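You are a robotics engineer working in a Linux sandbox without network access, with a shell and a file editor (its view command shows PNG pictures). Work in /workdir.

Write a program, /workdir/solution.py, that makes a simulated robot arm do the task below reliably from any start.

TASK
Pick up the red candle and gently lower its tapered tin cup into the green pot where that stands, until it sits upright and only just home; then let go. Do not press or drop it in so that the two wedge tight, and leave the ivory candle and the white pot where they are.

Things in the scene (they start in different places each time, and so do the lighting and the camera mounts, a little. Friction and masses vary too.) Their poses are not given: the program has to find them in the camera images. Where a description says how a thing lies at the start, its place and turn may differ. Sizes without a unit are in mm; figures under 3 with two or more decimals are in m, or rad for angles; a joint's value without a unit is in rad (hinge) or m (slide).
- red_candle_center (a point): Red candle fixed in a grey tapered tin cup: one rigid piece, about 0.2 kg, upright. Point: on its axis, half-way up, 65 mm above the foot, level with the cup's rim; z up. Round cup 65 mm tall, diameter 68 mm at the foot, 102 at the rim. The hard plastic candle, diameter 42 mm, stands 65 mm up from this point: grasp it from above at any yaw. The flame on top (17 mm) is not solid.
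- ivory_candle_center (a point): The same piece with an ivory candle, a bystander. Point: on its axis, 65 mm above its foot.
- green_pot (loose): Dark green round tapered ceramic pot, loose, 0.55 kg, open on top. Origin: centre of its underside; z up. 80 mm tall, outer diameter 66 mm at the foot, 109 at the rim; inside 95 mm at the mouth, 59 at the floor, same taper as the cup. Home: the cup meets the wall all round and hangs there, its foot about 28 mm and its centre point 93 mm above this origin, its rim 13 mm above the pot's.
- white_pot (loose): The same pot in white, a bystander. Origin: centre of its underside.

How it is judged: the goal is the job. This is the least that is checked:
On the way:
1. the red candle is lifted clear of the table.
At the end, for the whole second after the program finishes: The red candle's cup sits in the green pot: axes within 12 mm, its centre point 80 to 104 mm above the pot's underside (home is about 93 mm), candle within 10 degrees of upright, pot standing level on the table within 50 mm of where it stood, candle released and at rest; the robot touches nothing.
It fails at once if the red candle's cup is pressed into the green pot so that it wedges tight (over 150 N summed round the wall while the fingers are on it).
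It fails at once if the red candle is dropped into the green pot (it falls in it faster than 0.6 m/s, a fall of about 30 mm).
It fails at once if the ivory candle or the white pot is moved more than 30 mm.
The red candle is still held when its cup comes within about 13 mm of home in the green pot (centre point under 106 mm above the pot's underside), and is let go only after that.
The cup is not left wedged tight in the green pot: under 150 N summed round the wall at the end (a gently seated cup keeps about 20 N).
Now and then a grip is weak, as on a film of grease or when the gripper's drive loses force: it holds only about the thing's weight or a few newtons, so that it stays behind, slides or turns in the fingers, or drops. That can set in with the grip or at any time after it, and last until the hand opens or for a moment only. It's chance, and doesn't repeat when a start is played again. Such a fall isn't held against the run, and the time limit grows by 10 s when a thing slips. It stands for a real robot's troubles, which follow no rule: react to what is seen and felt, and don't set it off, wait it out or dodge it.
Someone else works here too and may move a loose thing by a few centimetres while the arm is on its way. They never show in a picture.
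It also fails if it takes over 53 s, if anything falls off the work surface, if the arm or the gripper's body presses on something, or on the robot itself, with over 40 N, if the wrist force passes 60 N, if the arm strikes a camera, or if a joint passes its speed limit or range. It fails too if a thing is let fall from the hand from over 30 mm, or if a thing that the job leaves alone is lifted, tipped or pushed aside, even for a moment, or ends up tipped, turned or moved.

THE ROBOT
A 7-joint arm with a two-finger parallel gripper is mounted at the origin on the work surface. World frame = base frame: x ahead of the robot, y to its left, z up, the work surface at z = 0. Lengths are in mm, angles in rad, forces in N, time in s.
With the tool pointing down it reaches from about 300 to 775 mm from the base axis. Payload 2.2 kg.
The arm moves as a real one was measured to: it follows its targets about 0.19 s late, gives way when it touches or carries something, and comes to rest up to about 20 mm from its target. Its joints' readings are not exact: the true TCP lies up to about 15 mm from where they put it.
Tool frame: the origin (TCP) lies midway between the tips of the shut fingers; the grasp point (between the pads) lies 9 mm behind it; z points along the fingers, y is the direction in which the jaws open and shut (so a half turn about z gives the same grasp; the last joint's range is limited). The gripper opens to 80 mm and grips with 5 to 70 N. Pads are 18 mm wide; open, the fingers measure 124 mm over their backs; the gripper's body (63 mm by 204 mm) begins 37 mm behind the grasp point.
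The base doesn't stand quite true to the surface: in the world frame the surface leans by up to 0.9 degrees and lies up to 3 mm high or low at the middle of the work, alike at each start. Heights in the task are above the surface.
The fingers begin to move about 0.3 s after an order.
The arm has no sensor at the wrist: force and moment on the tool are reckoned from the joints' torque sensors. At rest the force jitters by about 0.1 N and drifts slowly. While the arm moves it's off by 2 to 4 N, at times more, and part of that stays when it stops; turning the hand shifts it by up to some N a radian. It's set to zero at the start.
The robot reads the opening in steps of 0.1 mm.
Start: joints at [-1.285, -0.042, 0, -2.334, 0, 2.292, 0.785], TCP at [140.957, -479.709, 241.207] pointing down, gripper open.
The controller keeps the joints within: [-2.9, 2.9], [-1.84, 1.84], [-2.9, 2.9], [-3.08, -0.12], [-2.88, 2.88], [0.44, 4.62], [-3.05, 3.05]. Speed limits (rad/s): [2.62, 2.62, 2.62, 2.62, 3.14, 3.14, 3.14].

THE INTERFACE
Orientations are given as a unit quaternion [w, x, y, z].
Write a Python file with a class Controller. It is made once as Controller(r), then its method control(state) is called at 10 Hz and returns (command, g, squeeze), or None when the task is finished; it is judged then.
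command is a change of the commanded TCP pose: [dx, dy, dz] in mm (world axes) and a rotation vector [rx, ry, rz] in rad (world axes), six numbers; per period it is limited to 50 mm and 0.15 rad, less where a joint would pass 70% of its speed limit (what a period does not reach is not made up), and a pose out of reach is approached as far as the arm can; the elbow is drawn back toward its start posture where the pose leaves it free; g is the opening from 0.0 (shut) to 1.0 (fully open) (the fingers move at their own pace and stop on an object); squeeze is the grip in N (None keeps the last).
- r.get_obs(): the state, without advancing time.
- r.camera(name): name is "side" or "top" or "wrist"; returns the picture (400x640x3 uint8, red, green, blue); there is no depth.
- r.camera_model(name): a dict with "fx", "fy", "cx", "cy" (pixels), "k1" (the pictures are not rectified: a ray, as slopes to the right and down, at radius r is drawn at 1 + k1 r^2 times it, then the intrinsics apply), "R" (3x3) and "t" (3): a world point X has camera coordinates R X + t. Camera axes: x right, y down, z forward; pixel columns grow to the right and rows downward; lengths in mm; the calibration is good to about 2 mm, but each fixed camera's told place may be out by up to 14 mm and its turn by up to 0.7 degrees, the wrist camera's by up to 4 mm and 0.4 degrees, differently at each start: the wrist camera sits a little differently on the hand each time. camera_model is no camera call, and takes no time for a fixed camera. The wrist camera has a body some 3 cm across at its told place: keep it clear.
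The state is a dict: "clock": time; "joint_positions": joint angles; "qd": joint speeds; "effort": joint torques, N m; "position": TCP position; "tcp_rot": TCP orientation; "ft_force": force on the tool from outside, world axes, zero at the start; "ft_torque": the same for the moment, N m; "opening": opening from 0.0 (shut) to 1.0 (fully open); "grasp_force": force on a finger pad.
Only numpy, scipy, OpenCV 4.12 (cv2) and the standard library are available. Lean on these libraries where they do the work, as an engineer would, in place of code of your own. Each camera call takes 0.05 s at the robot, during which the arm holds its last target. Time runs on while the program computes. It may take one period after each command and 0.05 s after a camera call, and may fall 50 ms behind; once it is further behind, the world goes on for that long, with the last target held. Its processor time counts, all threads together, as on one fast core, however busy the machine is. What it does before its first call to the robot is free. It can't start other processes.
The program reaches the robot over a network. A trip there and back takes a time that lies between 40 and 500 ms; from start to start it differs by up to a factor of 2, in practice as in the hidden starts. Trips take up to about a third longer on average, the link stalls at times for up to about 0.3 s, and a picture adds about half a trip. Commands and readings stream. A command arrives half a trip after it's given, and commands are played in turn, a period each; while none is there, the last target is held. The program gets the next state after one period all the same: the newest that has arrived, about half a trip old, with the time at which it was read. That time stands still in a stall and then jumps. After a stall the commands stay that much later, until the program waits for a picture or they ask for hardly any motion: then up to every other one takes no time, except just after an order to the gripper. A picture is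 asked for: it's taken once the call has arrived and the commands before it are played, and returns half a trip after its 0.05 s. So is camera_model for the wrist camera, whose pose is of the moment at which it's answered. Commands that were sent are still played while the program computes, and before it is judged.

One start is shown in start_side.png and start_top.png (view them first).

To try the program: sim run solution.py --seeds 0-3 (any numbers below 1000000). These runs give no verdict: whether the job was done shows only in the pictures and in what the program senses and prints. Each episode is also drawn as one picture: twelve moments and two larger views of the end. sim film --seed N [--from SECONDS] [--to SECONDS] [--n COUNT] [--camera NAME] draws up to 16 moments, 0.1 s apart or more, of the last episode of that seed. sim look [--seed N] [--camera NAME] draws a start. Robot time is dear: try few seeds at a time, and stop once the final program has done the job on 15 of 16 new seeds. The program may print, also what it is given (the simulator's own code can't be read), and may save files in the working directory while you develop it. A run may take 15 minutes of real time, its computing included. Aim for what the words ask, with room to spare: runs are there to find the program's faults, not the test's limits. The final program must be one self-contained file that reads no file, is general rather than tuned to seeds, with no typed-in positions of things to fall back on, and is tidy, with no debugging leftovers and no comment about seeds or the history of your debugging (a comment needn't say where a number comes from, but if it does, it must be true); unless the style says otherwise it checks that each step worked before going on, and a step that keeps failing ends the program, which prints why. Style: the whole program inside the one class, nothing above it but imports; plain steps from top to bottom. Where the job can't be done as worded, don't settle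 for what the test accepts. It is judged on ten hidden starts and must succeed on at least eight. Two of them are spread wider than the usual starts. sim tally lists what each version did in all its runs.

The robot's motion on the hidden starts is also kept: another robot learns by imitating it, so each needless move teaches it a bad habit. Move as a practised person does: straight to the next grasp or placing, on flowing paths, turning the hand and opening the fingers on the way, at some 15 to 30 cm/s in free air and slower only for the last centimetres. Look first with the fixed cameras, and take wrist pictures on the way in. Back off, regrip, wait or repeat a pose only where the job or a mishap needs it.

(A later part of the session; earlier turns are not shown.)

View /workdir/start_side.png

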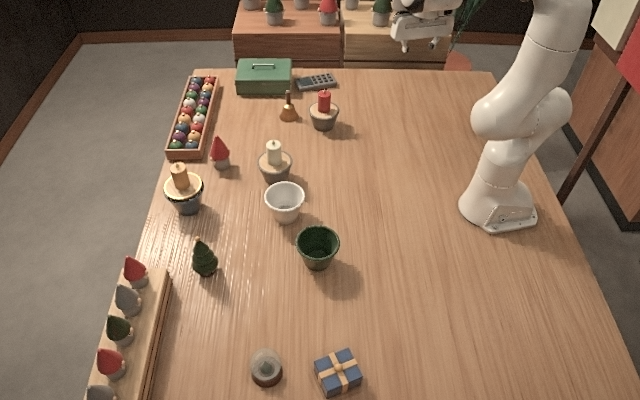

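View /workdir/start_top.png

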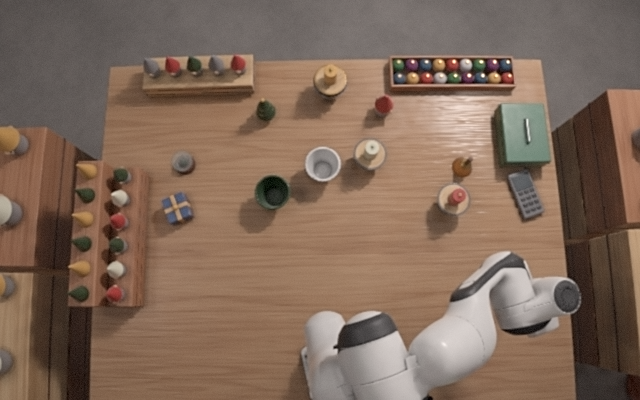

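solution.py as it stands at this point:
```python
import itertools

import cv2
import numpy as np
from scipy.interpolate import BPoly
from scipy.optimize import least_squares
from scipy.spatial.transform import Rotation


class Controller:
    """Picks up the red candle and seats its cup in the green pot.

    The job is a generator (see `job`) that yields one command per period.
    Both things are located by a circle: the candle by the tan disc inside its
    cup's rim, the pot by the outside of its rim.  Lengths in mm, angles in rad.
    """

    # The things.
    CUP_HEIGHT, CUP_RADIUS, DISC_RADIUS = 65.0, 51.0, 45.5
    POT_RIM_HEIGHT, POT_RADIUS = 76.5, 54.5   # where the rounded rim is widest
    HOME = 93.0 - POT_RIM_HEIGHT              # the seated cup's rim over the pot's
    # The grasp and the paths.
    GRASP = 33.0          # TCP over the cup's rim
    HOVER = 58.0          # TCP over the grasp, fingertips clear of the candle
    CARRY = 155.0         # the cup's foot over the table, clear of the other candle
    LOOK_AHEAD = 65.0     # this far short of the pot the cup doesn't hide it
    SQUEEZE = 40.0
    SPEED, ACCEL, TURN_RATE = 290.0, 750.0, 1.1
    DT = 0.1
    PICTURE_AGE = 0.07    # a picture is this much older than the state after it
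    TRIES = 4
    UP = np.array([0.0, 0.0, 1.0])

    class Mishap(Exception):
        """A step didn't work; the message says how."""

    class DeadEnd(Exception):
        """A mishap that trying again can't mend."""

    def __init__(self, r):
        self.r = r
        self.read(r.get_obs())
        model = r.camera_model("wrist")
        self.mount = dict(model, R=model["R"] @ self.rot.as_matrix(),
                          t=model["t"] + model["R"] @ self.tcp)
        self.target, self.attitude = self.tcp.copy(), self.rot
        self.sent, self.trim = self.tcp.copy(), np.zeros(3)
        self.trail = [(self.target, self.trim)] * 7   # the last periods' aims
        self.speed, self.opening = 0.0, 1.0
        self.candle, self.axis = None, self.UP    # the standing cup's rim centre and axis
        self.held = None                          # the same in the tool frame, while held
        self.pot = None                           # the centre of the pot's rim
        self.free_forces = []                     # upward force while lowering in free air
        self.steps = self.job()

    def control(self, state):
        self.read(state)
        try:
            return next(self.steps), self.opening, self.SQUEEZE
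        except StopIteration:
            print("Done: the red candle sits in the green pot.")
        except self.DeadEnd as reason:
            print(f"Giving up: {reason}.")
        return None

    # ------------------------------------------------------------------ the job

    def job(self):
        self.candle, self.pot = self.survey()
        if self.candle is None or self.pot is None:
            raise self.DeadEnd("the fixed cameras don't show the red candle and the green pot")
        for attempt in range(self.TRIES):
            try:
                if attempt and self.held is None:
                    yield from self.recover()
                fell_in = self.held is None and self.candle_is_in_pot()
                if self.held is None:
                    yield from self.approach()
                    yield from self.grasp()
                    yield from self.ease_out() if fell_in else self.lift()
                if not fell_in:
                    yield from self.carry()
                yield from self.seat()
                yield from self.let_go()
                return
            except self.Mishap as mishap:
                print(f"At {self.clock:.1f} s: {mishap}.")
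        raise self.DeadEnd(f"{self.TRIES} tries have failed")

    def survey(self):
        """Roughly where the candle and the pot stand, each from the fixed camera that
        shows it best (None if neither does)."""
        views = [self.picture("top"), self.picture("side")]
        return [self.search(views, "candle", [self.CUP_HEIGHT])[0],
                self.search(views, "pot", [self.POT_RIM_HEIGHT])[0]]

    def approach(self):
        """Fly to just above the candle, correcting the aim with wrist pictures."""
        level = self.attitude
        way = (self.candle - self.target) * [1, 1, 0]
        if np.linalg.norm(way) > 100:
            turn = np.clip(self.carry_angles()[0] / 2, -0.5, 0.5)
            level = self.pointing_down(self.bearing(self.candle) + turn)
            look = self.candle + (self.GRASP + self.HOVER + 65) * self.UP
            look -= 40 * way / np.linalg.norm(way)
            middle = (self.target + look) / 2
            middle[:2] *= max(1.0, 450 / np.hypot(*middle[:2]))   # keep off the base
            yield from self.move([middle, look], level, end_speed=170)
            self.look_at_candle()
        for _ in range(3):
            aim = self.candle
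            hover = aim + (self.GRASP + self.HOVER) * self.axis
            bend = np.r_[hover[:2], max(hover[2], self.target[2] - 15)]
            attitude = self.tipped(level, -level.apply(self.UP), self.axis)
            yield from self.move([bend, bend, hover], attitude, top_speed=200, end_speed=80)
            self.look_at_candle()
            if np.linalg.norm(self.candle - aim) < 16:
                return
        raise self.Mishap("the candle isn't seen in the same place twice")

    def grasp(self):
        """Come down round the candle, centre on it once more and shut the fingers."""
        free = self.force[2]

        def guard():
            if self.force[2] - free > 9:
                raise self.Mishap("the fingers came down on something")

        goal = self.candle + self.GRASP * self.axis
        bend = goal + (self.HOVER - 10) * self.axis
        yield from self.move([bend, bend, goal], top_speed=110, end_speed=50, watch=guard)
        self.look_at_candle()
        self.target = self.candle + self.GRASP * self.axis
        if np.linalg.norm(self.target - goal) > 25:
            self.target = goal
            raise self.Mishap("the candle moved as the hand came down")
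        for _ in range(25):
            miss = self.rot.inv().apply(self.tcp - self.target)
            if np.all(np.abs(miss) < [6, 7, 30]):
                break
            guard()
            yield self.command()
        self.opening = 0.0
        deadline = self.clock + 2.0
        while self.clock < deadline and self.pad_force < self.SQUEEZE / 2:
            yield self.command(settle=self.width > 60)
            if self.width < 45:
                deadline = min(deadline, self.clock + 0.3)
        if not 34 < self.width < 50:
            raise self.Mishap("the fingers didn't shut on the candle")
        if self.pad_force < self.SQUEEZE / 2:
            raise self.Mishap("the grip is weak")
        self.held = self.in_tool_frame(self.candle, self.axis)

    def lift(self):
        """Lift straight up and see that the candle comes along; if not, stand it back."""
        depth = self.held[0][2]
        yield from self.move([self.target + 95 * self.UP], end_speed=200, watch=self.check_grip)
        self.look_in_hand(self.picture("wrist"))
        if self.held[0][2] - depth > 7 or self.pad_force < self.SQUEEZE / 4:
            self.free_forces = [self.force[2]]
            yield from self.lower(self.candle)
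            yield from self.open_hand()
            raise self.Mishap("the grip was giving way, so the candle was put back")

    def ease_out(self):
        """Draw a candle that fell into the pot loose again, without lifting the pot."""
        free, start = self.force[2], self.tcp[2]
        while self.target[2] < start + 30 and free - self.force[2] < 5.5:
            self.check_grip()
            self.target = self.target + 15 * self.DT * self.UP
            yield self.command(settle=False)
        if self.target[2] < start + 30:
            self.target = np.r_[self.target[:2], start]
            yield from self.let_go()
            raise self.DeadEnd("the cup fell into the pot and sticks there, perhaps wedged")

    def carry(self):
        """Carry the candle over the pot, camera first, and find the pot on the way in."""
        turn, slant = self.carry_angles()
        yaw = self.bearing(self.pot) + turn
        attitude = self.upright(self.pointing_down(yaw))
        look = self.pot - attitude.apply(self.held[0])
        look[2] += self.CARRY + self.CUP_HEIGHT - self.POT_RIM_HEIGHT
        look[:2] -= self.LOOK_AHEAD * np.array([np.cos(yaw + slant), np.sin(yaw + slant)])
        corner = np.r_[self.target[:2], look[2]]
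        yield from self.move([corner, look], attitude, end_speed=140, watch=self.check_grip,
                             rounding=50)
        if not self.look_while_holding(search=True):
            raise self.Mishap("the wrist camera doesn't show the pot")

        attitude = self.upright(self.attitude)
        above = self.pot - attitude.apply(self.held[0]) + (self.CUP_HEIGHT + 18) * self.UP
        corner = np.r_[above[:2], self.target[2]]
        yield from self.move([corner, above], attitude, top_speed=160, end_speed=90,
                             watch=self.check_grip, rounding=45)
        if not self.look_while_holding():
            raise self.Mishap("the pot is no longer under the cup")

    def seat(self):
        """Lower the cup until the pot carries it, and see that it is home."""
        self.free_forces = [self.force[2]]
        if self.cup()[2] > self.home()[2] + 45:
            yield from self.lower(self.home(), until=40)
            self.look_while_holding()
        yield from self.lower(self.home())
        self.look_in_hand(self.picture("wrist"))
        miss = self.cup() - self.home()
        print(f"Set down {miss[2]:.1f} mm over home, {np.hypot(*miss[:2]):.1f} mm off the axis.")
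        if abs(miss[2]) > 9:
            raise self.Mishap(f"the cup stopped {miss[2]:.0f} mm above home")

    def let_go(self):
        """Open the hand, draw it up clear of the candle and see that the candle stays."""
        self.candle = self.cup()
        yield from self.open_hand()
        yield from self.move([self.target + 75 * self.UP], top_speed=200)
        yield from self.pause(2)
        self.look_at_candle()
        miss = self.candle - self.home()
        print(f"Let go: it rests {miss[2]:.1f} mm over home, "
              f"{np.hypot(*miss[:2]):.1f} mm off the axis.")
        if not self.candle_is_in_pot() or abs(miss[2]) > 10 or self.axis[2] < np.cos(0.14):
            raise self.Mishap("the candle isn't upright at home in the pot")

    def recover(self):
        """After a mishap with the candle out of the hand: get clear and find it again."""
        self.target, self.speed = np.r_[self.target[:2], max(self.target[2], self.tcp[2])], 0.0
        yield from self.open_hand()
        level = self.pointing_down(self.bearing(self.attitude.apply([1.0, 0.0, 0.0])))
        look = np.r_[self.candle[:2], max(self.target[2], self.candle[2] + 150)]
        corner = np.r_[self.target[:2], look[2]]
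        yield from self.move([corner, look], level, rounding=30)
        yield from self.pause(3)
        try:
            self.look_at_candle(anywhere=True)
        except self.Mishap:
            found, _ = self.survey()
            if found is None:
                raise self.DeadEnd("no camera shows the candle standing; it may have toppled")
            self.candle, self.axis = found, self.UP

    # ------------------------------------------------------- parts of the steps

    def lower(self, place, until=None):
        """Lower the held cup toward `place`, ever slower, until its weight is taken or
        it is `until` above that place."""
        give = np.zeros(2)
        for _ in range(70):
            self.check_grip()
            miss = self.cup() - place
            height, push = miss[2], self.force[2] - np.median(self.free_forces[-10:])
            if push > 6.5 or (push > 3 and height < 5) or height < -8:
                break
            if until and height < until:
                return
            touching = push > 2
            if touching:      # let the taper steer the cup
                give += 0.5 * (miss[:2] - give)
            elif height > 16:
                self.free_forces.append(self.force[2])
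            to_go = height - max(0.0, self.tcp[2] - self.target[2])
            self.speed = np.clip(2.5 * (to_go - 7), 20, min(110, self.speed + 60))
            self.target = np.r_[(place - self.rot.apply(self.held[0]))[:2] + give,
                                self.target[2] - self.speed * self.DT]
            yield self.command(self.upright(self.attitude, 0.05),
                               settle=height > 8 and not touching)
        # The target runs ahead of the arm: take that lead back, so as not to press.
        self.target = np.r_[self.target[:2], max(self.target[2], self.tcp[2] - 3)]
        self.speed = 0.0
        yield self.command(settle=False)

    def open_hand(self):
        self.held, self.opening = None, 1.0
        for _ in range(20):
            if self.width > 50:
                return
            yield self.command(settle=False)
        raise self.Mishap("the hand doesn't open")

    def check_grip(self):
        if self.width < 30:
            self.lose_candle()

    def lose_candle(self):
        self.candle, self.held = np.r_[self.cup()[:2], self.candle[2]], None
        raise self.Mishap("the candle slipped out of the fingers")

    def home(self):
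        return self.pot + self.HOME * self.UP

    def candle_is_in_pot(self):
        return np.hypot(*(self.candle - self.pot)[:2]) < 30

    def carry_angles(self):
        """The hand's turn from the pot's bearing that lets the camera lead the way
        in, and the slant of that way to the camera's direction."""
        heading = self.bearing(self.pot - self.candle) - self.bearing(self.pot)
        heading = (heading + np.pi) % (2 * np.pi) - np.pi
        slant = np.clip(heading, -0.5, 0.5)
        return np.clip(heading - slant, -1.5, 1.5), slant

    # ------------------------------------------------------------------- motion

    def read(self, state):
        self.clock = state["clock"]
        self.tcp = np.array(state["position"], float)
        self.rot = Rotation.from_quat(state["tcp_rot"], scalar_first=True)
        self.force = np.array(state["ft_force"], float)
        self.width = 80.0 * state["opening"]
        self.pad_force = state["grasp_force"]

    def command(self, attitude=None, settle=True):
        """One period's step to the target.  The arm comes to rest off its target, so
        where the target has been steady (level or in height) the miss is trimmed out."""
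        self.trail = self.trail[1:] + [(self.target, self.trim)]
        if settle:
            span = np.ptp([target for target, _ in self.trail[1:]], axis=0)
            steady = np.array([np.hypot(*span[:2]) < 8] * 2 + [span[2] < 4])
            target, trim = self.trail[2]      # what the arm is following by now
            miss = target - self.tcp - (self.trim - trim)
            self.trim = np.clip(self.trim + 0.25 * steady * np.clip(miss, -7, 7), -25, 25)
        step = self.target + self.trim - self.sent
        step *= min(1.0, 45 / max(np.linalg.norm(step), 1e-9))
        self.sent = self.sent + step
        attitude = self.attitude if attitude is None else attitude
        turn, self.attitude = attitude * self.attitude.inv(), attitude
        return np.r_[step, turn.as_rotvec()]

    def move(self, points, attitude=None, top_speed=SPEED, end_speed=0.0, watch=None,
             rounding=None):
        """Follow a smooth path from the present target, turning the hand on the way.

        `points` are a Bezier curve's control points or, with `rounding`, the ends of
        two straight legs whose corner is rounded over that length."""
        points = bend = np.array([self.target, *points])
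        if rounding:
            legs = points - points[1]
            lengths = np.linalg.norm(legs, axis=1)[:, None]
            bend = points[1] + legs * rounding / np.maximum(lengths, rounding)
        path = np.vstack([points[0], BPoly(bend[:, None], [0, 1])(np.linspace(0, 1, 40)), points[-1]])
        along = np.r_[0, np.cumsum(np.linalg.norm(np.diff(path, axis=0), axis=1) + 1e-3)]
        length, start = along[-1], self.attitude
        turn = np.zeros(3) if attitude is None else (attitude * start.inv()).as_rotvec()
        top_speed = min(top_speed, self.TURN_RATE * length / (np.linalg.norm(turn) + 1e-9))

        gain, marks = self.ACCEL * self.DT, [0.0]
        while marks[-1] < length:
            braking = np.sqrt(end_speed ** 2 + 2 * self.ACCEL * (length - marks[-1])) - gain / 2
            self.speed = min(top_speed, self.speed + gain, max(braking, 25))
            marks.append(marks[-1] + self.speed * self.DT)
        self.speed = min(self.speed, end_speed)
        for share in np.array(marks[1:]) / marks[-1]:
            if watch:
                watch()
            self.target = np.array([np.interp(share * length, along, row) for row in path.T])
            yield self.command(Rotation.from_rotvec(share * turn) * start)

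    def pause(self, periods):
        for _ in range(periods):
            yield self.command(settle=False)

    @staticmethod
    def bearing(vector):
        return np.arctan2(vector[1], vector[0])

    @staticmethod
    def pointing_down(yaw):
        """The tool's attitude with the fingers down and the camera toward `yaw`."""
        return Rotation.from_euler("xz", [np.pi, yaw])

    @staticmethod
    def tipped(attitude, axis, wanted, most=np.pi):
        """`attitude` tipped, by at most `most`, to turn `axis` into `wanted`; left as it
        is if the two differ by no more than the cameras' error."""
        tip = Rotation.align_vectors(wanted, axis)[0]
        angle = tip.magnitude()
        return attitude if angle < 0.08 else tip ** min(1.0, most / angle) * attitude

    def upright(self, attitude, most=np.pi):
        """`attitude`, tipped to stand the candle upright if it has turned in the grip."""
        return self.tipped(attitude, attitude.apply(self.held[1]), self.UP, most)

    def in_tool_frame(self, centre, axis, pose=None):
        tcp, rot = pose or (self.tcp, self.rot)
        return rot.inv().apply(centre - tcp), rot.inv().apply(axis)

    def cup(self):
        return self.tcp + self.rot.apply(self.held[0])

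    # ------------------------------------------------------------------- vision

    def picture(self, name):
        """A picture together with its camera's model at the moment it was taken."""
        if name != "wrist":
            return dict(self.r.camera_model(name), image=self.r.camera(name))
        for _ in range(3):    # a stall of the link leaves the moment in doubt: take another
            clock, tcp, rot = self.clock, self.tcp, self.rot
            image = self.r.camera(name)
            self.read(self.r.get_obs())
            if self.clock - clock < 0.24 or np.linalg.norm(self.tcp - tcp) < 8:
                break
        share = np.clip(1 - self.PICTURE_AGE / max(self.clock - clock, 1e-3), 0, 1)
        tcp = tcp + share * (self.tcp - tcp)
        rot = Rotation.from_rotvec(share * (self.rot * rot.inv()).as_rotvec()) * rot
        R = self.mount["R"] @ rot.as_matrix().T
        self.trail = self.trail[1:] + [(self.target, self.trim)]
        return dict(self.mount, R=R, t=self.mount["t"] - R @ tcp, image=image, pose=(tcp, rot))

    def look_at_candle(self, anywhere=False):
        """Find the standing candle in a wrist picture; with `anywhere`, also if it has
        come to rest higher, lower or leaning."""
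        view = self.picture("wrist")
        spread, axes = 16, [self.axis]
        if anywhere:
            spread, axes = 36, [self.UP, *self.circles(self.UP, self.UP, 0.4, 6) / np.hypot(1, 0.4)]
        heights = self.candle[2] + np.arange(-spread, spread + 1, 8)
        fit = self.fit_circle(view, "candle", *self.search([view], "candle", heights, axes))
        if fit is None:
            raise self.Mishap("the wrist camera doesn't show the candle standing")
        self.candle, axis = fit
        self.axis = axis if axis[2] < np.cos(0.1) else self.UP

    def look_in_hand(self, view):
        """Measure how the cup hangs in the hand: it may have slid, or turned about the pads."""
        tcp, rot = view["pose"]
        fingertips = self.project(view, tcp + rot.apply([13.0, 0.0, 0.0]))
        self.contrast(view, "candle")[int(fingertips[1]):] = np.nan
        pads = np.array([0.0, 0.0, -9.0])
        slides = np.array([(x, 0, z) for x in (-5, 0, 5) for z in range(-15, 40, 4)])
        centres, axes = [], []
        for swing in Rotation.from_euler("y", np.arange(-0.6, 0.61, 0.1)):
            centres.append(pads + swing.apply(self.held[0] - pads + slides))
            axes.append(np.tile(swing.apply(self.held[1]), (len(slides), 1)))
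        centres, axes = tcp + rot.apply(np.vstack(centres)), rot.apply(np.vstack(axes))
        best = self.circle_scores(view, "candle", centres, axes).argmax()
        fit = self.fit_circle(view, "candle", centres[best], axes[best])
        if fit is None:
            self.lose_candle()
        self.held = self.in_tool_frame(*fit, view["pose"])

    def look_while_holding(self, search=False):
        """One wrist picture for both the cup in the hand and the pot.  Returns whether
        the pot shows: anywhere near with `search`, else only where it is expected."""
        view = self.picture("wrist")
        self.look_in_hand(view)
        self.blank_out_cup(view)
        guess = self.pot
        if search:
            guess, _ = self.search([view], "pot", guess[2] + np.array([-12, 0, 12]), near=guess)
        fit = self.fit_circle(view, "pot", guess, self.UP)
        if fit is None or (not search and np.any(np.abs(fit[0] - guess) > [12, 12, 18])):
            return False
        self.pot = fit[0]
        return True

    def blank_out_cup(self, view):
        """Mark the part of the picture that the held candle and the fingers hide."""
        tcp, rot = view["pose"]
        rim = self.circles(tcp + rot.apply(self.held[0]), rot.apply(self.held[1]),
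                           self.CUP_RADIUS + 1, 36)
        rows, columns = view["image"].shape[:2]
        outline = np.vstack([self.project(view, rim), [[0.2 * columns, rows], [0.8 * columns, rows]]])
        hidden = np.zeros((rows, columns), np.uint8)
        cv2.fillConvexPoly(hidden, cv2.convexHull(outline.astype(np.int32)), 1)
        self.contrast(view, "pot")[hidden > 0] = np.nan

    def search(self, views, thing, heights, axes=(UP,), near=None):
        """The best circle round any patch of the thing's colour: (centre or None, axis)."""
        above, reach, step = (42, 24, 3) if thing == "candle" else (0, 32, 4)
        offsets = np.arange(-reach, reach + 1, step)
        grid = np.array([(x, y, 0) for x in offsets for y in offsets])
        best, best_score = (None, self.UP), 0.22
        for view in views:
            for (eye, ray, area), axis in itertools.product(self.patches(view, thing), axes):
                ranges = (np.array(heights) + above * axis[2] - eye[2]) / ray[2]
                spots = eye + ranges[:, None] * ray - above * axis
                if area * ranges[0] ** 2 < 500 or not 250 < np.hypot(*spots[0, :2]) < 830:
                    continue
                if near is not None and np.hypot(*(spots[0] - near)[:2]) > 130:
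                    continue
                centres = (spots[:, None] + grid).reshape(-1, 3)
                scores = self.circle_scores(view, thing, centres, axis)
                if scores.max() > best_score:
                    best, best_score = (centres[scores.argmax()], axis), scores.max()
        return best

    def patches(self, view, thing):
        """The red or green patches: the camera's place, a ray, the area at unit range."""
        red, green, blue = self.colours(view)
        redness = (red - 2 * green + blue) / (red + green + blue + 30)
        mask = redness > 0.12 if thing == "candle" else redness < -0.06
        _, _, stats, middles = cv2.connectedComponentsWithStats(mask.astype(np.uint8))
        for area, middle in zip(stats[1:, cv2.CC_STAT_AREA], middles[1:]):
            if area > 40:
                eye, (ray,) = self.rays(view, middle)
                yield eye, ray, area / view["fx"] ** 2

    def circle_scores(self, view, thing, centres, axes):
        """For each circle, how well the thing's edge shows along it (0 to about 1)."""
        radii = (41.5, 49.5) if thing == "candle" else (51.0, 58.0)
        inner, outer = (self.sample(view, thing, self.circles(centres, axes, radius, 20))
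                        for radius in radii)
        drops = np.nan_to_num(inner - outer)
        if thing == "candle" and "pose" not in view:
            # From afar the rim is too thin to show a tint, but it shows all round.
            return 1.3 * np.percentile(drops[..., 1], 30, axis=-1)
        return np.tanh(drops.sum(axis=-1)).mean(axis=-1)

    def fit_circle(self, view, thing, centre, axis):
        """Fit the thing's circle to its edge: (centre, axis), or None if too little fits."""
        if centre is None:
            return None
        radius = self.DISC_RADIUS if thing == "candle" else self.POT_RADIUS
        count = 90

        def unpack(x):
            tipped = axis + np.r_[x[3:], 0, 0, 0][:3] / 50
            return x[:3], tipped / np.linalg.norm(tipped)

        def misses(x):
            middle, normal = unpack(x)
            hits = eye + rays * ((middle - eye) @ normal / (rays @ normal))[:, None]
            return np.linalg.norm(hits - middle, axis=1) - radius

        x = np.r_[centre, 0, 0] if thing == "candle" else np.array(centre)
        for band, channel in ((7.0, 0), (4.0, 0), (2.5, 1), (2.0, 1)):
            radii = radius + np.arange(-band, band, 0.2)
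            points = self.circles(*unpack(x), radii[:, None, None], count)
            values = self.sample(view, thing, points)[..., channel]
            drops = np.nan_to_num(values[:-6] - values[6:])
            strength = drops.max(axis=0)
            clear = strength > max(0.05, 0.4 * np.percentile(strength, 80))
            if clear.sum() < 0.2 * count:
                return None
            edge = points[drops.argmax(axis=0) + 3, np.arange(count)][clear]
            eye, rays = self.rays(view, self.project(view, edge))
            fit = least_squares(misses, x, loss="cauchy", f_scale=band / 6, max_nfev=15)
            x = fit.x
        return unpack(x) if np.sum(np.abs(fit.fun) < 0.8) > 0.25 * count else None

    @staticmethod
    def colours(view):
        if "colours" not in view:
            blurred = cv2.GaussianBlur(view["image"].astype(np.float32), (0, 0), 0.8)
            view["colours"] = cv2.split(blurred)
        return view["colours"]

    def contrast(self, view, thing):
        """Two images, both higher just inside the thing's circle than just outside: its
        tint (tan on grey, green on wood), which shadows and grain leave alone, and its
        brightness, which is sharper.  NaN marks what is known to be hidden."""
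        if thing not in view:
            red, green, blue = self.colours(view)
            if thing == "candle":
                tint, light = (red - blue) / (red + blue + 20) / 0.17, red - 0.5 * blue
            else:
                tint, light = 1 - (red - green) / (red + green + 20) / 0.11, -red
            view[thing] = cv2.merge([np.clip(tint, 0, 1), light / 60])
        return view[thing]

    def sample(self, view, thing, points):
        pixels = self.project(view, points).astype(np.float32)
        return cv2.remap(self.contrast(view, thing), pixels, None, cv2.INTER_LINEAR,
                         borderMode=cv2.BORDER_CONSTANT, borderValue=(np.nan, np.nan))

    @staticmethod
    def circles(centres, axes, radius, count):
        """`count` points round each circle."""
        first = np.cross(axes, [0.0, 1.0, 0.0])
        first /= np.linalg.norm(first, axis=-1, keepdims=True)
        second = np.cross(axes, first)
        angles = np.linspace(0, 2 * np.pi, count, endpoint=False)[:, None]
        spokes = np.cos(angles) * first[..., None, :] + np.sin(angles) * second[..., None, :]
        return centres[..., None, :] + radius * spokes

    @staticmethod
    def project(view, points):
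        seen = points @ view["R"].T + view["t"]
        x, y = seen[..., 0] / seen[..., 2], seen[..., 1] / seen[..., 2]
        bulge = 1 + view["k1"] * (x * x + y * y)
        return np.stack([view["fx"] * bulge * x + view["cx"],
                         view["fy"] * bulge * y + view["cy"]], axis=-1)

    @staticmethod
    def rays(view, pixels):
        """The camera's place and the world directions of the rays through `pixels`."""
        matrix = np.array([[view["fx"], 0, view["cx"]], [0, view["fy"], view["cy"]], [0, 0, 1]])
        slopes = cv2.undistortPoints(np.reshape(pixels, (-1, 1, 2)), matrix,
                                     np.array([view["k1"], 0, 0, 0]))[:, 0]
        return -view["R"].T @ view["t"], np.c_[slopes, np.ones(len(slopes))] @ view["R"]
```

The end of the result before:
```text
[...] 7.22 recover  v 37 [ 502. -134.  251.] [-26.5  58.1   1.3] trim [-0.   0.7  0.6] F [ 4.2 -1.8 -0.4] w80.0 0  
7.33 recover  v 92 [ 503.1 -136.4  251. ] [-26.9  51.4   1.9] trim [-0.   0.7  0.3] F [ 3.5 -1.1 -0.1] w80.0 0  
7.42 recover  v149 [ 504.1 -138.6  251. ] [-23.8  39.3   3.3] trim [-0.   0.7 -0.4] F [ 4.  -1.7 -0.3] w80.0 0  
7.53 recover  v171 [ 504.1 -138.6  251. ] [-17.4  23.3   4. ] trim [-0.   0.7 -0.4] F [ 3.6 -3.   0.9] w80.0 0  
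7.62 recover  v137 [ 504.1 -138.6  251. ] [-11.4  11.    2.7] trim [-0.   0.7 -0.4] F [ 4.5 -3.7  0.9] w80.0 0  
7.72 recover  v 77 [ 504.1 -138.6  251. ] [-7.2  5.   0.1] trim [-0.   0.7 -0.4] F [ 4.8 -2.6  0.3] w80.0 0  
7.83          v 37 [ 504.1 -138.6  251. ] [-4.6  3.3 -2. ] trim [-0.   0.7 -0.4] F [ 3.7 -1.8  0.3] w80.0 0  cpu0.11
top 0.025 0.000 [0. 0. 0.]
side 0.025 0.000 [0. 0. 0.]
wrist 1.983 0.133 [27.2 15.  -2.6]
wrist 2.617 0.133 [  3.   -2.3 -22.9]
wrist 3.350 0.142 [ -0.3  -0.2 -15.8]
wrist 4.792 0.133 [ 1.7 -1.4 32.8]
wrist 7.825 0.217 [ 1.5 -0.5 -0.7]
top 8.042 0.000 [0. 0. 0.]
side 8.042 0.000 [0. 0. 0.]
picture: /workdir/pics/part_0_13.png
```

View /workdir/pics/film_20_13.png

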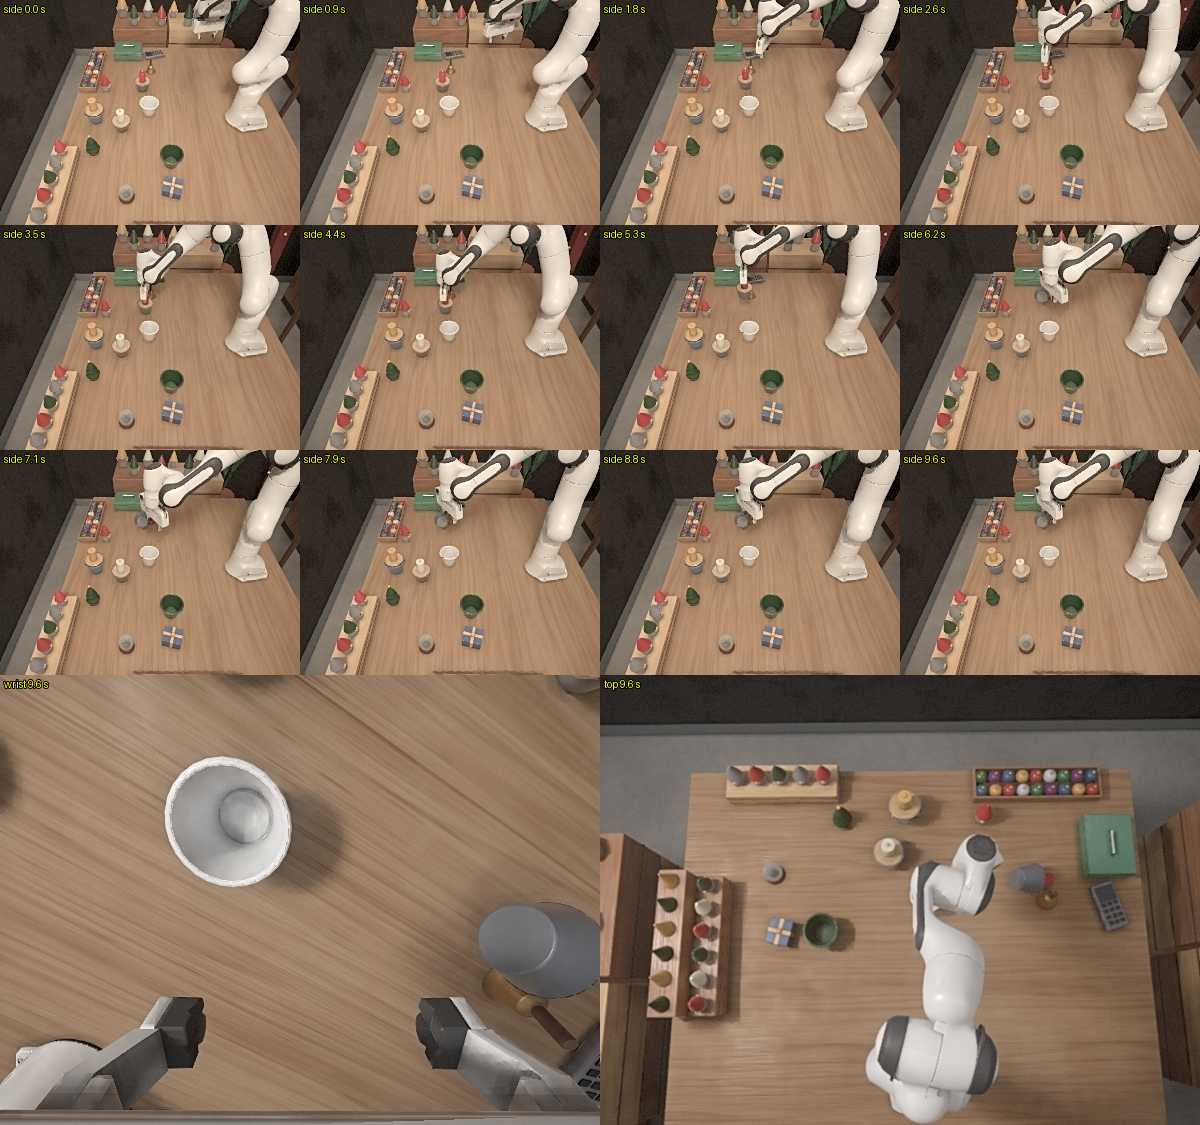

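```bash
cd /workdir; cat > e6.py <<'E'
exec(open('ed.py').read())
rep("return 1.3 * np.percentile","return np.percentile")
rep('''        depth = self.held[0][2]
''','''        depth, loaded = self.held[0][2], self.force[2] - self.WEIGHT
''')
rep('''            self.free_forces = [self.force[2]]
            yield from self.lower(self.candle)''','''            self.free_forces = [loaded]
            yield from self.lower(self.candle)''')
rep("free - self.force[2] < 5.5","free - self.force[2] < self.WEIGHT + 3.5")
rep('''    # The grasp and the paths.
''','''    WEIGHT = 2.0                              # of the candle with its cup
    # The grasp and the paths.
''')
open('solution.py','w').write(s)
E
python3 e6.py; cat solution.py devtail.py > dev_d.py; cat >> dev_d.py <<'E'

Logged = Controller
class Controller(Logged):
    """Development only: fakes a weak pad reading in the first lift and a bad first result."""
    lifts=0; lets=0; fake=False
    def read(s,st):
        super().read(st)
        if s.fake: s.pad_force=3.0
    def lift(s):
        s.lifts+=1; s.fake=s.lifts==1
        try: yield from super().lift()
        finally: s.fake=False
    def let_go(s):
        yield from super().let_go(); s.lets+=1
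        if s.lets==1: raise s.Mishap('FAKE')
E
sim run dev_d.py --seeds 14; cat solution.py
```

```text
seed 14: ran (28.33 s, 0.35 s of it while the program computed)
  peaks (forces smoothed over 0.04 s; joint_speed as a share of its limit): {'wrist_N': 4.44, 'joint_speed': 0.44}
  printed:
      3.08 candle [688.97 -13.24  70.46] [-0.01 -0.01] hand [ 74.91   4.11 153.5 ] w 80.0
      3.74 candle [687.12 -15.27  67.95] [-0.02  0.02] hand [  6.02   6.55 115.06] w 80.0
      4.50 candle [686.49 -14.02  69.5 ] [-0.02  0.02] hand [ 3.48 -1.52 45.33] w 80.0
      5.93 candle [694.97 -18.   117.12] [-0.04  0.01] hand [-1.77  2.36 27.68] w 41.1
    At 8.7 s: the grip was giving way, so the candle was put back.
      10.01 candle [684.36 -16.31  70.74] [-0.02  0.02] hand [ -9.1   -3.94 149.59] w 80.0
      10.77 candle [684.47 -15.52  72.18] [-0.02  0.02] hand [  4.25   0.96 111.36] w 80.0
      11.53 candle [683.32 -14.44  70.3 ] [-0.03  0.01] hand [ 1.65 -0.2  48.69] w 80.0
      12.98 candle [692.73 -16.61 114.49] [-0.04  0.02] hand [ 1.67  2.17 31.47] w 41.1
      14.43 candle [534.98 155.39 217.27] [ 0.02 -0.02] hand [ 1.52  2.08 31.85] w 41.1
      14.43 pot [465.09 206.71  76.1 ] [0. 0.] hand [ 60.28 -56.96 175.06] w 41.1
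      15.28 candle [465.75 207.99 181.78] [ 0.03 -0.02] hand [ 1.49  2.03 32.46] w 41.1
      15.28 pot [466.02 209.38  77.49] [0. 0.] hand [  2.32   5.04 136.71] w 41.1
      16.08 candle [465.01 209.48 124.08] [ 0.03 -0.03] hand [ 1.42  2.   32.49] w 41.1
      16.08 pot [464.85 210.85  77.49] [0. 0.] hand [ 2.01  3.37 79.08] w 41.1
      17.63 candle [465.18 210.5   97.11] [ 0.03 -0.02] hand [ 0.81  1.98 32.67] w 41.1
    Set down 2.9 mm over home, 0.4 mm off the axis.
      19.19 candle [464.8  210.25  94.94] [-0.03  0.02] hand [  1.89  -5.03 110.42] w 80.0
    Let go: it rests 1.0 mm over home, 0.6 mm off the axis.
    At 19.2 s: FAKE.
      20.15 candle [464.47 213.77  94.17] [-0.16  0.55] hand [  4.5   -0.1  152.22] w 80.0
      21.39 candle [465.66 217.66 100.75] [-0.06  0.01] hand [-6.29 15.92 94.86] w 80.0
      22.48 candle [464.45 213.84  96.66] [-0.02  0.  ] hand [28.23  1.68 47.88] w 80.0
      26.94 candle [467.27 213.9   95.39] [-0.02  0.  ] hand [63.11 -7.24 94.23] w 80.0
    Let go: it rests 1.4 mm over home, 3.9 mm off the axis.
    Giving up: the cup fell into the pot and sticks there, perhaps wedged.
    saved r17 max cpu 0.199
seed 14 drawn, picture: /workdir/pics/film_22_14.png
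1 run
import itertools

import cv2
import numpy as np
from scipy.interpolate import BPoly
from scipy.optimize import least_squares
from scipy.spatial.transform import Rotation


class Controller:
    """Picks up the red candle and seats its cup in the green pot.

    The job is a generator (see `job`) that yields one command per period.
    Both things are located by a circle: the candle by the tan disc inside its
    cup's rim, the pot by the outside of its rim.  Lengths in mm, angles in rad.
    """

    # The things.
    CUP_HEIGHT, CUP_RADIUS, DISC_RADIUS = 65.0, 51.0, 45.5
    POT_RIM_HEIGHT, POT_RADIUS = 76.5, 54.5   # where the rounded rim is widest
    HOME = 93.0 - POT_RIM_HEIGHT              # the seated cup's rim over the pot's
    WEIGHT = 2.0                              # of the candle with its cup
    # The grasp and the paths.
    GRASP = 33.0          # TCP over the cup's rim
    HOVER = 58.0          # TCP over the grasp, fingertips clear of the candle
    CARRY = 155.0         # the cup's foot over the table, clear of the other candle
    LOOK_AHEAD = 65.0     # this far short of the pot the cup doesn't hide it
    SQUEEZE = 40.0
    SPEED, ACCEL, TURN_RATE = 290.0, 750.0, 1.1
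    DT = 0.1
    PICTURE_AGE = 0.07    # a picture is this much older than the state after it
    TRIES = 4
    UP = np.array([0.0, 0.0, 1.0])

    class Mishap(Exception):
        """A step didn't work; the message says how."""

    class DeadEnd(Exception):
        """A mishap that trying again can't mend."""

    def __init__(self, r):
        self.r = r
        self.read(r.get_obs())
        model = r.camera_model("wrist")
        self.mount = dict(model, R=model["R"] @ self.rot.as_matrix(),
                          t=model["t"] + model["R"] @ self.tcp)
        self.target, self.attitude = self.tcp.copy(), self.rot
        self.sent, self.trim = self.tcp.copy(), np.zeros(3)
        self.trail = [(self.target, self.trim)] * 7   # the last periods' aims
        self.speed, self.opening = 0.0, 1.0
        self.candle, self.axis = None, self.UP    # the standing cup's rim centre and axis
        self.held = None                          # the same in the tool frame, while held
        self.pot = None                           # the centre of the pot's rim
        self.free_forces = []                     # upward force while lowering in free air
        self.steps = self.job()

    def control(self, state):
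        self.read(state)
        try:
            return next(self.steps), self.opening, self.SQUEEZE
        except StopIteration:
            print("Done: the red candle sits in the green pot.")
        except self.DeadEnd as reason:
            print(f"Giving up: {reason}.")
        return None

    # ------------------------------------------------------------------ the job

    def job(self):
        self.candle, self.pot = self.survey()
        if self.candle is None or self.pot is None:
            raise self.DeadEnd("the fixed cameras don't show the red candle and the green pot")
        for attempt in range(self.TRIES):
            try:
                if attempt and self.held is None:
                    yield from self.recover()
                fell_in = self.held is None and self.candle_is_in_pot()
                if self.held is None:
                    yield from self.approach()
                    yield from self.grasp()
                    yield from self.ease_out() if fell_in else self.lift()
                if not fell_in:
                    yield from self.carry()
                yield from self.seat()
                yield from self.let_go()
                return
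            except self.Mishap as mishap:
                print(f"At {self.clock:.1f} s: {mishap}.")
        raise self.DeadEnd(f"{self.TRIES} tries have failed")

    def survey(self):
        """Roughly where the candle and the pot stand, each from the fixed camera that
        shows it best (None if neither does)."""
        views = [self.picture("top"), self.picture("side")]
        return [self.search(views, "candle", [self.CUP_HEIGHT])[0],
                self.search(views, "pot", [self.POT_RIM_HEIGHT])[0]]

    def approach(self):
        """Fly to just above the candle, correcting the aim with wrist pictures."""
        level = self.attitude
        way = (self.candle - self.target) * [1, 1, 0]
        if np.linalg.norm(way) > 100:
            turn = np.clip(self.carry_angles()[0] / 2, -0.5, 0.5)
            level = self.pointing_down(self.bearing(self.candle) + turn)
            look = self.candle + (self.GRASP + self.HOVER + 65) * self.UP
            look -= 40 * way / np.linalg.norm(way)
            middle = (self.target + look) / 2
            middle[:2] *= max(1.0, 450 / np.hypot(*middle[:2]))   # keep off the base
            yield from self.move([middle, look], level, end_speed=170)
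            self.look_at_candle()
        for _ in range(3):
            aim = self.candle
            hover = aim + (self.GRASP + self.HOVER) * self.axis
            bend = np.r_[hover[:2], max(hover[2], self.target[2] - 15)]
            attitude = self.tipped(level, -level.apply(self.UP), self.axis)
            yield from self.move([bend, bend, hover], attitude, top_speed=200, end_speed=80)
            self.look_at_candle()
            if np.linalg.norm(self.candle - aim) < 16:
                return
        raise self.Mishap("the candle isn't seen in the same place twice")

    def grasp(self):
        """Come down round the candle, centre on it once more and shut the fingers."""
        free = self.force[2]

        def guard():
            if self.force[2] - free > 9:
                raise self.Mishap("the fingers came down on something")

        goal = self.candle + self.GRASP * self.axis
        bend = goal + (self.HOVER - 10) * self.axis
        yield from self.move([bend, bend, goal], top_speed=110, end_speed=50, watch=guard)
        self.look_at_candle()
        self.target = self.candle + self.GRASP * self.axis
        if np.linalg.norm(self.target - goal) > 25:
            self.target = goal
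            raise self.Mishap("the candle moved as the hand came down")
        for _ in range(25):
            miss = self.rot.inv().apply(self.tcp - self.target)
            if np.all(np.abs(miss) < [6, 7, 30]):
                break
            guard()
            yield self.command()
        self.opening = 0.0
        deadline = self.clock + 2.0
        while self.clock < deadline and self.pad_force < self.SQUEEZE / 2:
            yield self.command(settle=self.width > 60)
            if self.width < 45:
                deadline = min(deadline, self.clock + 0.3)
        if not 34 < self.width < 50:
            raise self.Mishap("the fingers didn't shut on the candle")
        if self.pad_force < self.SQUEEZE / 2:
            raise self.Mishap("the grip is weak")
        self.held = self.in_tool_frame(self.candle, self.axis)

    def lift(self):
        """Lift straight up and see that the candle comes along; if not, stand it back."""
        depth, loaded = self.held[0][2], self.force[2] - self.WEIGHT
        yield from self.move([self.target + 95 * self.UP], end_speed=200, watch=self.check_grip)
        self.look_in_hand(self.picture("wrist"))
        if self.held[0][2] - depth > 7 or self.pad_force < self.SQUEEZE / 4:
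            self.free_forces = [loaded]
            yield from self.lower(self.candle)
            yield from self.open_hand()
            raise self.Mishap("the grip was giving way, so the candle was put back")

    def ease_out(self):
        """Draw a candle that fell into the pot loose again, without lifting the pot."""
        free, start = self.force[2], self.tcp[2]
        while self.target[2] < start + 30 and free - self.force[2] < self.WEIGHT + 3.5:
            self.check_grip()
            self.target = self.target + 15 * self.DT * self.UP
            yield self.command(settle=False)
        if self.target[2] < start + 30:
            self.target = np.r_[self.target[:2], start]
            yield from self.let_go()
            raise self.DeadEnd("the cup fell into the pot and sticks there, perhaps wedged")

    def carry(self):
        """Carry the candle over the pot, camera first, and find the pot on the way in."""
        turn, slant = self.carry_angles()
        yaw = self.bearing(self.pot) + turn
        attitude = self.upright(self.pointing_down(yaw))
        look = self.pot - attitude.apply(self.held[0])
        look[2] += self.CARRY + self.CUP_HEIGHT - self.POT_RIM_HEIGHT
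        look[:2] -= self.LOOK_AHEAD * np.array([np.cos(yaw + slant), np.sin(yaw + slant)])
        corner = np.r_[self.target[:2], look[2]]
        yield from self.move([corner, look], attitude, end_speed=140, watch=self.check_grip,
                             rounding=50)
        if not self.look_while_holding(search=True):
            raise self.Mishap("the wrist camera doesn't show the pot")

        attitude = self.upright(self.attitude)
        above = self.pot - attitude.apply(self.held[0]) + (self.CUP_HEIGHT + 18) * self.UP
        corner = np.r_[above[:2], self.target[2]]
        yield from self.move([corner, above], attitude, top_speed=160, end_speed=90,
                             watch=self.check_grip, rounding=45)
        if not self.look_while_holding():
            raise self.Mishap("the pot is no longer under the cup")

    def seat(self):
        """Lower the cup until the pot carries it, and see that it is home."""
        self.free_forces = [self.force[2]]
        if self.cup()[2] > self.home()[2] + 45:
            yield from self.lower(self.home(), until=40)
            self.look_while_holding()
        yield from self.lower(self.home())
        self.look_in_hand(self.picture("wrist"))
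        miss = self.cup() - self.home()
        print(f"Set down {miss[2]:.1f} mm over home, {np.hypot(*miss[:2]):.1f} mm off the axis.")
        if abs(miss[2]) > 9:
            raise self.Mishap(f"the cup stopped {miss[2]:.0f} mm above home")

    def let_go(self):
        """Open the hand, draw it up clear of the candle and see that the candle stays."""
        self.candle = self.cup()
        yield from self.open_hand()
        yield from self.move([self.target + 75 * self.UP], top_speed=200)
        yield from self.pause(2)
        self.look_at_candle()
        miss = self.candle - self.home()
        print(f"Let go: it rests {miss[2]:.1f} mm over home, "
              f"{np.hypot(*miss[:2]):.1f} mm off the axis.")
        if not self.candle_is_in_pot() or abs(miss[2]) > 10 or self.axis[2] < np.cos(0.14):
            raise self.Mishap("the candle isn't upright at home in the pot")

    def recover(self):
        """After a mishap with the candle out of the hand: get clear and find it again."""
        self.target, self.speed = np.r_[self.target[:2], max(self.target[2], self.tcp[2])], 0.0
        yield from self.open_hand()
        level = self.pointing_down(self.bearing(self.attitude.apply([1.0, 0.0, 0.0])))
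        look = np.r_[self.candle[:2], max(self.target[2], self.candle[2] + 150)]
        corner = np.r_[self.target[:2], look[2]]
        yield from self.move([corner, look], level, rounding=30)
        yield from self.pause(3)
        try:
            self.look_at_candle(anywhere=True)
        except self.Mishap:
            found, _ = self.survey()
            if found is None:
                raise self.DeadEnd("no camera shows the candle standing; it may have toppled")
            self.candle, self.axis = found, self.UP

    # ------------------------------------------------------- parts of the steps

    def lower(self, place, until=None):
        """Lower the held cup toward `place`, ever slower, until its weight is taken or
        it is `until` above that place."""
        give = np.zeros(2)
        for _ in range(70):
            self.check_grip()
            miss = self.cup() - place
            height, push = miss[2], self.force[2] - np.median(self.free_forces[-10:])
            if push > 6.5 or (push > 3 and height < 5) or height < -8:
                break
            if until and height < until:
                return
            touching = push > 2
            if touching:      # let the taper steer the cup
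                give += 0.5 * (miss[:2] - give)
            elif height > 16:
                self.free_forces.append(self.force[2])
            to_go = height - max(0.0, self.tcp[2] - self.target[2])
            self.speed = np.clip(2.5 * (to_go - 7), 20, min(110, self.speed + 60))
            self.target = np.r_[(place - self.rot.apply(self.held[0]))[:2] + give,
                                self.target[2] - self.speed * self.DT]
< truncated lines 299-340 >
...p = np.array(state["position"], float)
        self.rot = Rotation.from_quat(state["tcp_rot"], scalar_first=True)
        self.force = np.array(state["ft_force"], float)
        self.width = 80.0 * state["opening"]
        self.pad_force = state["grasp_force"]

    def command(self, attitude=None, settle=True):
        """One period's step to the target.  The arm comes to rest off its target, so
        where the target has been steady (level or in height) the miss is trimmed out."""
        self.trail = self.trail[1:] + [(self.target, self.trim)]
        if settle:
            span = np.ptp([target for target, _ in self.trail[1:]], axis=0)
            steady = np.array([np.hypot(*span[:2]) < 8] * 2 + [span[2] < 4])
            target, trim = self.trail[2]      # what the arm is following by now
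            miss = target - self.tcp - (self.trim - trim)
            self.trim = np.clip(self.trim + 0.25 * steady * np.clip(miss, -7, 7), -25, 25)
        step = self.target + self.trim - self.sent
        step *= min(1.0, 45 / max(np.linalg.norm(step), 1e-9))
        self.sent = self.sent + step
        attitude = self.attitude if attitude is None else attitude
        turn, self.attitude = attitude * self.attitude.inv(), attitude
        return np.r_[step, turn.as_rotvec()]

    def move(self, points, attitude=None, top_speed=SPEED, end_speed=0.0, watch=None,
             rounding=None):
        """Follow a smooth path from the present target, turning the hand on the way.

        `points` are a Bezier curve's control points or, with `rounding`, the ends of
        two straight legs whose corner is rounded over that length."""
        points = bend = np.array([self.target, *points])
        if rounding:
            legs = points - points[1]
            lengths = np.linalg.norm(legs, axis=1)[:, None]
            bend = points[1] + legs * rounding / np.maximum(lengths, rounding)
        path = np.vstack([points[0], BPoly(bend[:, None], [0, 1])(np.linspace(0, 1, 40)), points[-1]])
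        along = np.r_[0, np.cumsum(np.linalg.norm(np.diff(path, axis=0), axis=1) + 1e-3)]
        length, start = along[-1], self.attitude
        turn = np.zeros(3) if attitude is None else (attitude * start.inv()).as_rotvec()
        top_speed = min(top_speed, self.TURN_RATE * length / (np.linalg.norm(turn) + 1e-9))

        gain, marks = self.ACCEL * self.DT, [0.0]
        while marks[-1] < length:
            braking = np.sqrt(end_speed ** 2 + 2 * self.ACCEL * (length - marks[-1])) - gain / 2
            self.speed = min(top_speed, self.speed + gain, max(braking, 25))
            marks.append(marks[-1] + self.speed * self.DT)
        self.speed = min(self.speed, end_speed)
        for share in np.array(marks[1:]) / marks[-1]:
            if watch:
                watch()
            self.target = np.array([np.interp(share * length, along, row) for row in path.T])
            yield self.command(Rotation.from_rotvec(share * turn) * start)

    def pause(self, periods):
        for _ in range(periods):
            yield self.command(settle=False)

    @staticmethod
    def bearing(vector):
        return np.arctan2(vector[1], vector[0])

    @staticmethod
    def pointing_down(yaw):
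        """The tool's attitude with the fingers down and the camera toward `yaw`."""
        return Rotation.from_euler("xz", [np.pi, yaw])

    @staticmethod
    def tipped(attitude, axis, wanted, most=np.pi):
        """`attitude` tipped, by at most `most`, to turn `axis` into `wanted`; left as it
        is if the two differ by no more than the cameras' error."""
        tip = Rotation.align_vectors(wanted, axis)[0]
        angle = tip.magnitude()
        return attitude if angle < 0.08 else tip ** min(1.0, most / angle) * attitude

    def upright(self, attitude, most=np.pi):
        """`attitude`, tipped to stand the candle upright if it has turned in the grip."""
        return self.tipped(attitude, attitude.apply(self.held[1]), self.UP, most)

    def in_tool_frame(self, centre, axis, pose=None):
        tcp, rot = pose or (self.tcp, self.rot)
        return rot.inv().apply(centre - tcp), rot.inv().apply(axis)

    def cup(self):
        return self.tcp + self.rot.apply(self.held[0])

    # ------------------------------------------------------------------- vision

    def picture(self, name):
        """A picture together with its camera's model at the moment it was taken."""
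        if name != "wrist":
            return dict(self.r.camera_model(name), image=self.r.camera(name))
        for _ in range(3):    # a stall of the link leaves the moment in doubt: take another
            clock, tcp, rot = self.clock, self.tcp, self.rot
            image = self.r.camera(name)
            self.read(self.r.get_obs())
            if self.clock - clock < 0.24 or np.linalg.norm(self.tcp - tcp) < 8:
                break
        share = np.clip(1 - self.PICTURE_AGE / max(self.clock - clock, 1e-3), 0, 1)
        tcp = tcp + share * (self.tcp - tcp)
        rot = Rotation.from_rotvec(share * (self.rot * rot.inv()).as_rotvec()) * rot
        R = self.mount["R"] @ rot.as_matrix().T
        self.trail = self.trail[1:] + [(self.target, self.trim)]
        return dict(self.mount, R=R, t=self.mount["t"] - R @ tcp, image=image, pose=(tcp, rot))

    def look_at_candle(self, anywhere=False):
        """Find the standing candle in a wrist picture; with `anywhere`, also if it has
        come to rest higher, lower or leaning."""
        view = self.picture("wrist")
        spread, axes = 16, [self.axis]
        if anywhere:
            spread, axes = 36, [self.UP, *self.circles(self.UP, self.UP, 0.4, 6) / np.hypot(1, 0.4)]
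        heights = self.candle[2] + np.arange(-spread, spread + 1, 8)
        fit = self.fit_circle(view, "candle", *self.search([view], "candle", heights, axes))
        if fit is None:
            raise self.Mishap("the wrist camera doesn't show the candle standing")
        self.candle, axis = fit
        self.axis = axis if axis[2] < np.cos(0.1) else self.UP

    def look_in_hand(self, view):
        """Measure how the cup hangs in the hand: it may have slid, or turned about the pads."""
        tcp, rot = view["pose"]
        fingertips = self.project(view, tcp + rot.apply([13.0, 0.0, 0.0]))
        self.contrast(view, "candle")[int(fingertips[1]):] = np.nan
        pads = np.array([0.0, 0.0, -9.0])
        slides = np.array([(x, 0, z) for x in (-5, 0, 5) for z in range(-15, 40, 4)])
        centres, axes = [], []
        for swing in Rotation.from_euler("y", np.arange(-0.6, 0.61, 0.1)):
            centres.append(pads + swing.apply(self.held[0] - pads + slides))
            axes.append(np.tile(swing.apply(self.held[1]), (len(slides), 1)))
        centres, axes = tcp + rot.apply(np.vstack(centres)), rot.apply(np.vstack(axes))
        best = self.circle_scores(view, "candle", centres, axes).argmax()
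        fit = self.fit_circle(view, "candle", centres[best], axes[best])
        if fit is None:
            self.lose_candle()
        self.held = self.in_tool_frame(*fit, view["pose"])

    def look_while_holding(self, search=False):
        """One wrist picture for both the cup in the hand and the pot.  Returns whether
        the pot shows: anywhere near with `search`, else only where it is expected."""
        view = self.picture("wrist")
        self.look_in_hand(view)
        self.blank_out_cup(view)
        guess = self.pot
        if search:
            guess, _ = self.search([view], "pot", guess[2] + np.array([-12, 0, 12]), near=guess)
        fit = self.fit_circle(view, "pot", guess, self.UP)
        if fit is None or (not search and np.any(np.abs(fit[0] - guess) > [12, 12, 18])):
            return False
        self.pot = fit[0]
        return True

    def blank_out_cup(self, view):
        """Mark the part of the picture that the held candle and the fingers hide."""
        tcp, rot = view["pose"]
        rim = self.circles(tcp + rot.apply(self.held[0]), rot.apply(self.held[1]),
                           self.CUP_RADIUS + 1, 36)
        rows, columns = view["image"].shape[:2]
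        outline = np.vstack([self.project(view, rim), [[0.2 * columns, rows], [0.8 * columns, rows]]])
        hidden = np.zeros((rows, columns), np.uint8)
        cv2.fillConvexPoly(hidden, cv2.convexHull(outline.astype(np.int32)), 1)
        self.contrast(view, "pot")[hidden > 0] = np.nan

    def search(self, views, thing, heights, axes=(UP,), near=None):
        """The best circle round any patch of the thing's colour: (centre or None, axis)."""
        above, reach, step = (42, 24, 3) if thing == "candle" else (0, 32, 4)
        offsets = np.arange(-reach, reach + 1, step)
        grid = np.array([(x, y, 0) for x in offsets for y in offsets])
        best, best_score = (None, self.UP), 0.22
        for view in views:
            for (eye, ray, area), axis in itertools.product(self.patches(view, thing), axes):
                ranges = (np.array(heights) + above * axis[2] - eye[2]) / ray[2]
                spots = eye + ranges[:, None] * ray - above * axis
                if area * ranges[0] ** 2 < 500 or not 250 < np.hypot(*spots[0, :2]) < 830:
                    continue
                if near is not None and np.hypot(*(spots[0] - near)[:2]) > 130:
                    continue
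                centres = (spots[:, None] + grid).reshape(-1, 3)
                scores = self.circle_scores(view, thing, centres, axis)
                if scores.max() > best_score:
                    best, best_score = (centres[scores.argmax()], axis), scores.max()
        return best

    def patches(self, view, thing):
        """The red or green patches: the camera's place, a ray, the area at unit range."""
        red, green, blue = self.colours(view)
        redness = (red - 2 * green + blue) / (red + green + blue + 30)
        mask = redness > 0.12 if thing == "candle" else redness < -0.06
        _, _, stats, middles = cv2.connectedComponentsWithStats(mask.astype(np.uint8))
        for area, middle in zip(stats[1:, cv2.CC_STAT_AREA], middles[1:]):
            if area > 40:
                eye, (ray,) = self.rays(view, middle)
                yield eye, ray, area / view["fx"] ** 2

    def circle_scores(self, view, thing, centres, axes):
        """For each circle, how well the thing's edge shows along it (0 to about 1)."""
        radii = (41.5, 49.5) if thing == "candle" else (51.0, 58.0)
        inner, outer = (self.sample(view, thing, self.circles(centres, axes, radius, 20))
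                        for radius in radii)
        drops = np.nan_to_num(inner - outer)
        if thing == "candle" and "pose" not in view:
            # From afar the rim is too thin to show a tint, but it shows all round.
            return np.percentile(drops[..., 1], 30, axis=-1)
        return np.tanh(drops.sum(axis=-1)).mean(axis=-1)

    def fit_circle(self, view, thing, centre, axis):
        """Fit the thing's circle to its edge: (centre, axis), or None if too little fits."""
        if centre is None:
            return None
        radius = self.DISC_RADIUS if thing == "candle" else self.POT_RADIUS
        count = 90

        def unpack(x):
            tipped = axis + np.r_[x[3:], 0, 0, 0][:3] / 50
            return x[:3], tipped / np.linalg.norm(tipped)

        def misses(x):
            middle, normal = unpack(x)
            hits = eye + rays * ((middle - eye) @ normal / (rays @ normal))[:, None]
            return np.linalg.norm(hits - middle, axis=1) - radius

        x = np.r_[centre, 0, 0] if thing == "candle" else np.array(centre)
        for band, channel in ((7.0, 0), (4.0, 0), (2.5, 1), (2.0, 1)):
            radii = radius + np.arange(-band, band, 0.2)
            points = self.circles(*unpack(x), radii[:, None, None], count)
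            values = self.sample(view, thing, points)[..., channel]
            drops = np.nan_to_num(values[:-6] - values[6:])
            strength = drops.max(axis=0)
            clear = strength > max(0.05, 0.4 * np.percentile(strength, 80))
            if clear.sum() < 0.2 * count:
                return None
            edge = points[drops.argmax(axis=0) + 3, np.arange(count)][clear]
            eye, rays = self.rays(view, self.project(view, edge))
            fit = least_squares(misses, x, loss="cauchy", f_scale=band / 6, max_nfev=15)
            x = fit.x
        return unpack(x) if np.sum(np.abs(fit.fun) < 0.8) > 0.25 * count else None

    @staticmethod
    def colours(view):
        if "colours" not in view:
            blurred = cv2.GaussianBlur(view["image"].astype(np.float32), (0, 0), 0.8)
            view["colours"] = cv2.split(blurred)
        return view["colours"]

    def contrast(self, view, thing):
        """Two images, both higher just inside the thing's circle than just outside: its
        tint (tan on grey, green on wood), which shadows and grain leave alone, and its
        brightness, which is sharper.  NaN marks what is known to be hidden."""
        if thing not in view:
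            red, green, blue = self.colours(view)
            if thing == "candle":
                tint, light = (red - blue) / (red + blue + 20) / 0.17, red - 0.5 * blue
            else:
                tint, light = 1 - (red - green) / (red + green + 20) / 0.11, -red
            view[thing] = cv2.merge([np.clip(tint, 0, 1), light / 60])
        return view[thing]

    def sample(self, view, thing, points):
        pixels = self.project(view, points).astype(np.float32)
        return cv2.remap(self.contrast(view, thing), pixels, None, cv2.INTER_LINEAR,
                         borderMode=cv2.BORDER_CONSTANT, borderValue=(np.nan, np.nan))

    @staticmethod
    def circles(centres, axes, radius, count):
        """`count` points round each circle."""
        first = np.cross(axes, [0.0, 1.0, 0.0])
        first /= np.linalg.norm(first, axis=-1, keepdims=True)
        second = np.cross(axes, first)
        angles = np.linspace(0, 2 * np.pi, count, endpoint=False)[:, None]
        spokes = np.cos(angles) * first[..., None, :] + np.sin(angles) * second[..., None, :]
        return centres[..., None, :] + radius * spokes

    @staticmethod
    def project(view, points):
        seen = points @ view["R"].T + view["t"]
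        x, y = seen[..., 0] / seen[..., 2], seen[..., 1] / seen[..., 2]
        bulge = 1 + view["k1"] * (x * x + y * y)
        return np.stack([view["fx"] * bulge * x + view["cx"],
                         view["fy"] * bulge * y + view["cy"]], axis=-1)

    @staticmethod
    def rays(view, pixels):
        """The camera's place and the world directions of the rays through `pixels`."""
        matrix = np.array([[view["fx"], 0, view["cx"]], [0, view["fy"], view["cy"]], [0, 0, 1]])
        slopes = cv2.undistortPoints(np.reshape(pixels, (-1, 1, 2)), matrix,
                                     np.array([view["k1"], 0, 0, 0]))[:, 0]
        return -view["R"].T @ view["t"], np.c_[slopes, np.ones(len(slopes))] @ view["R"]
```

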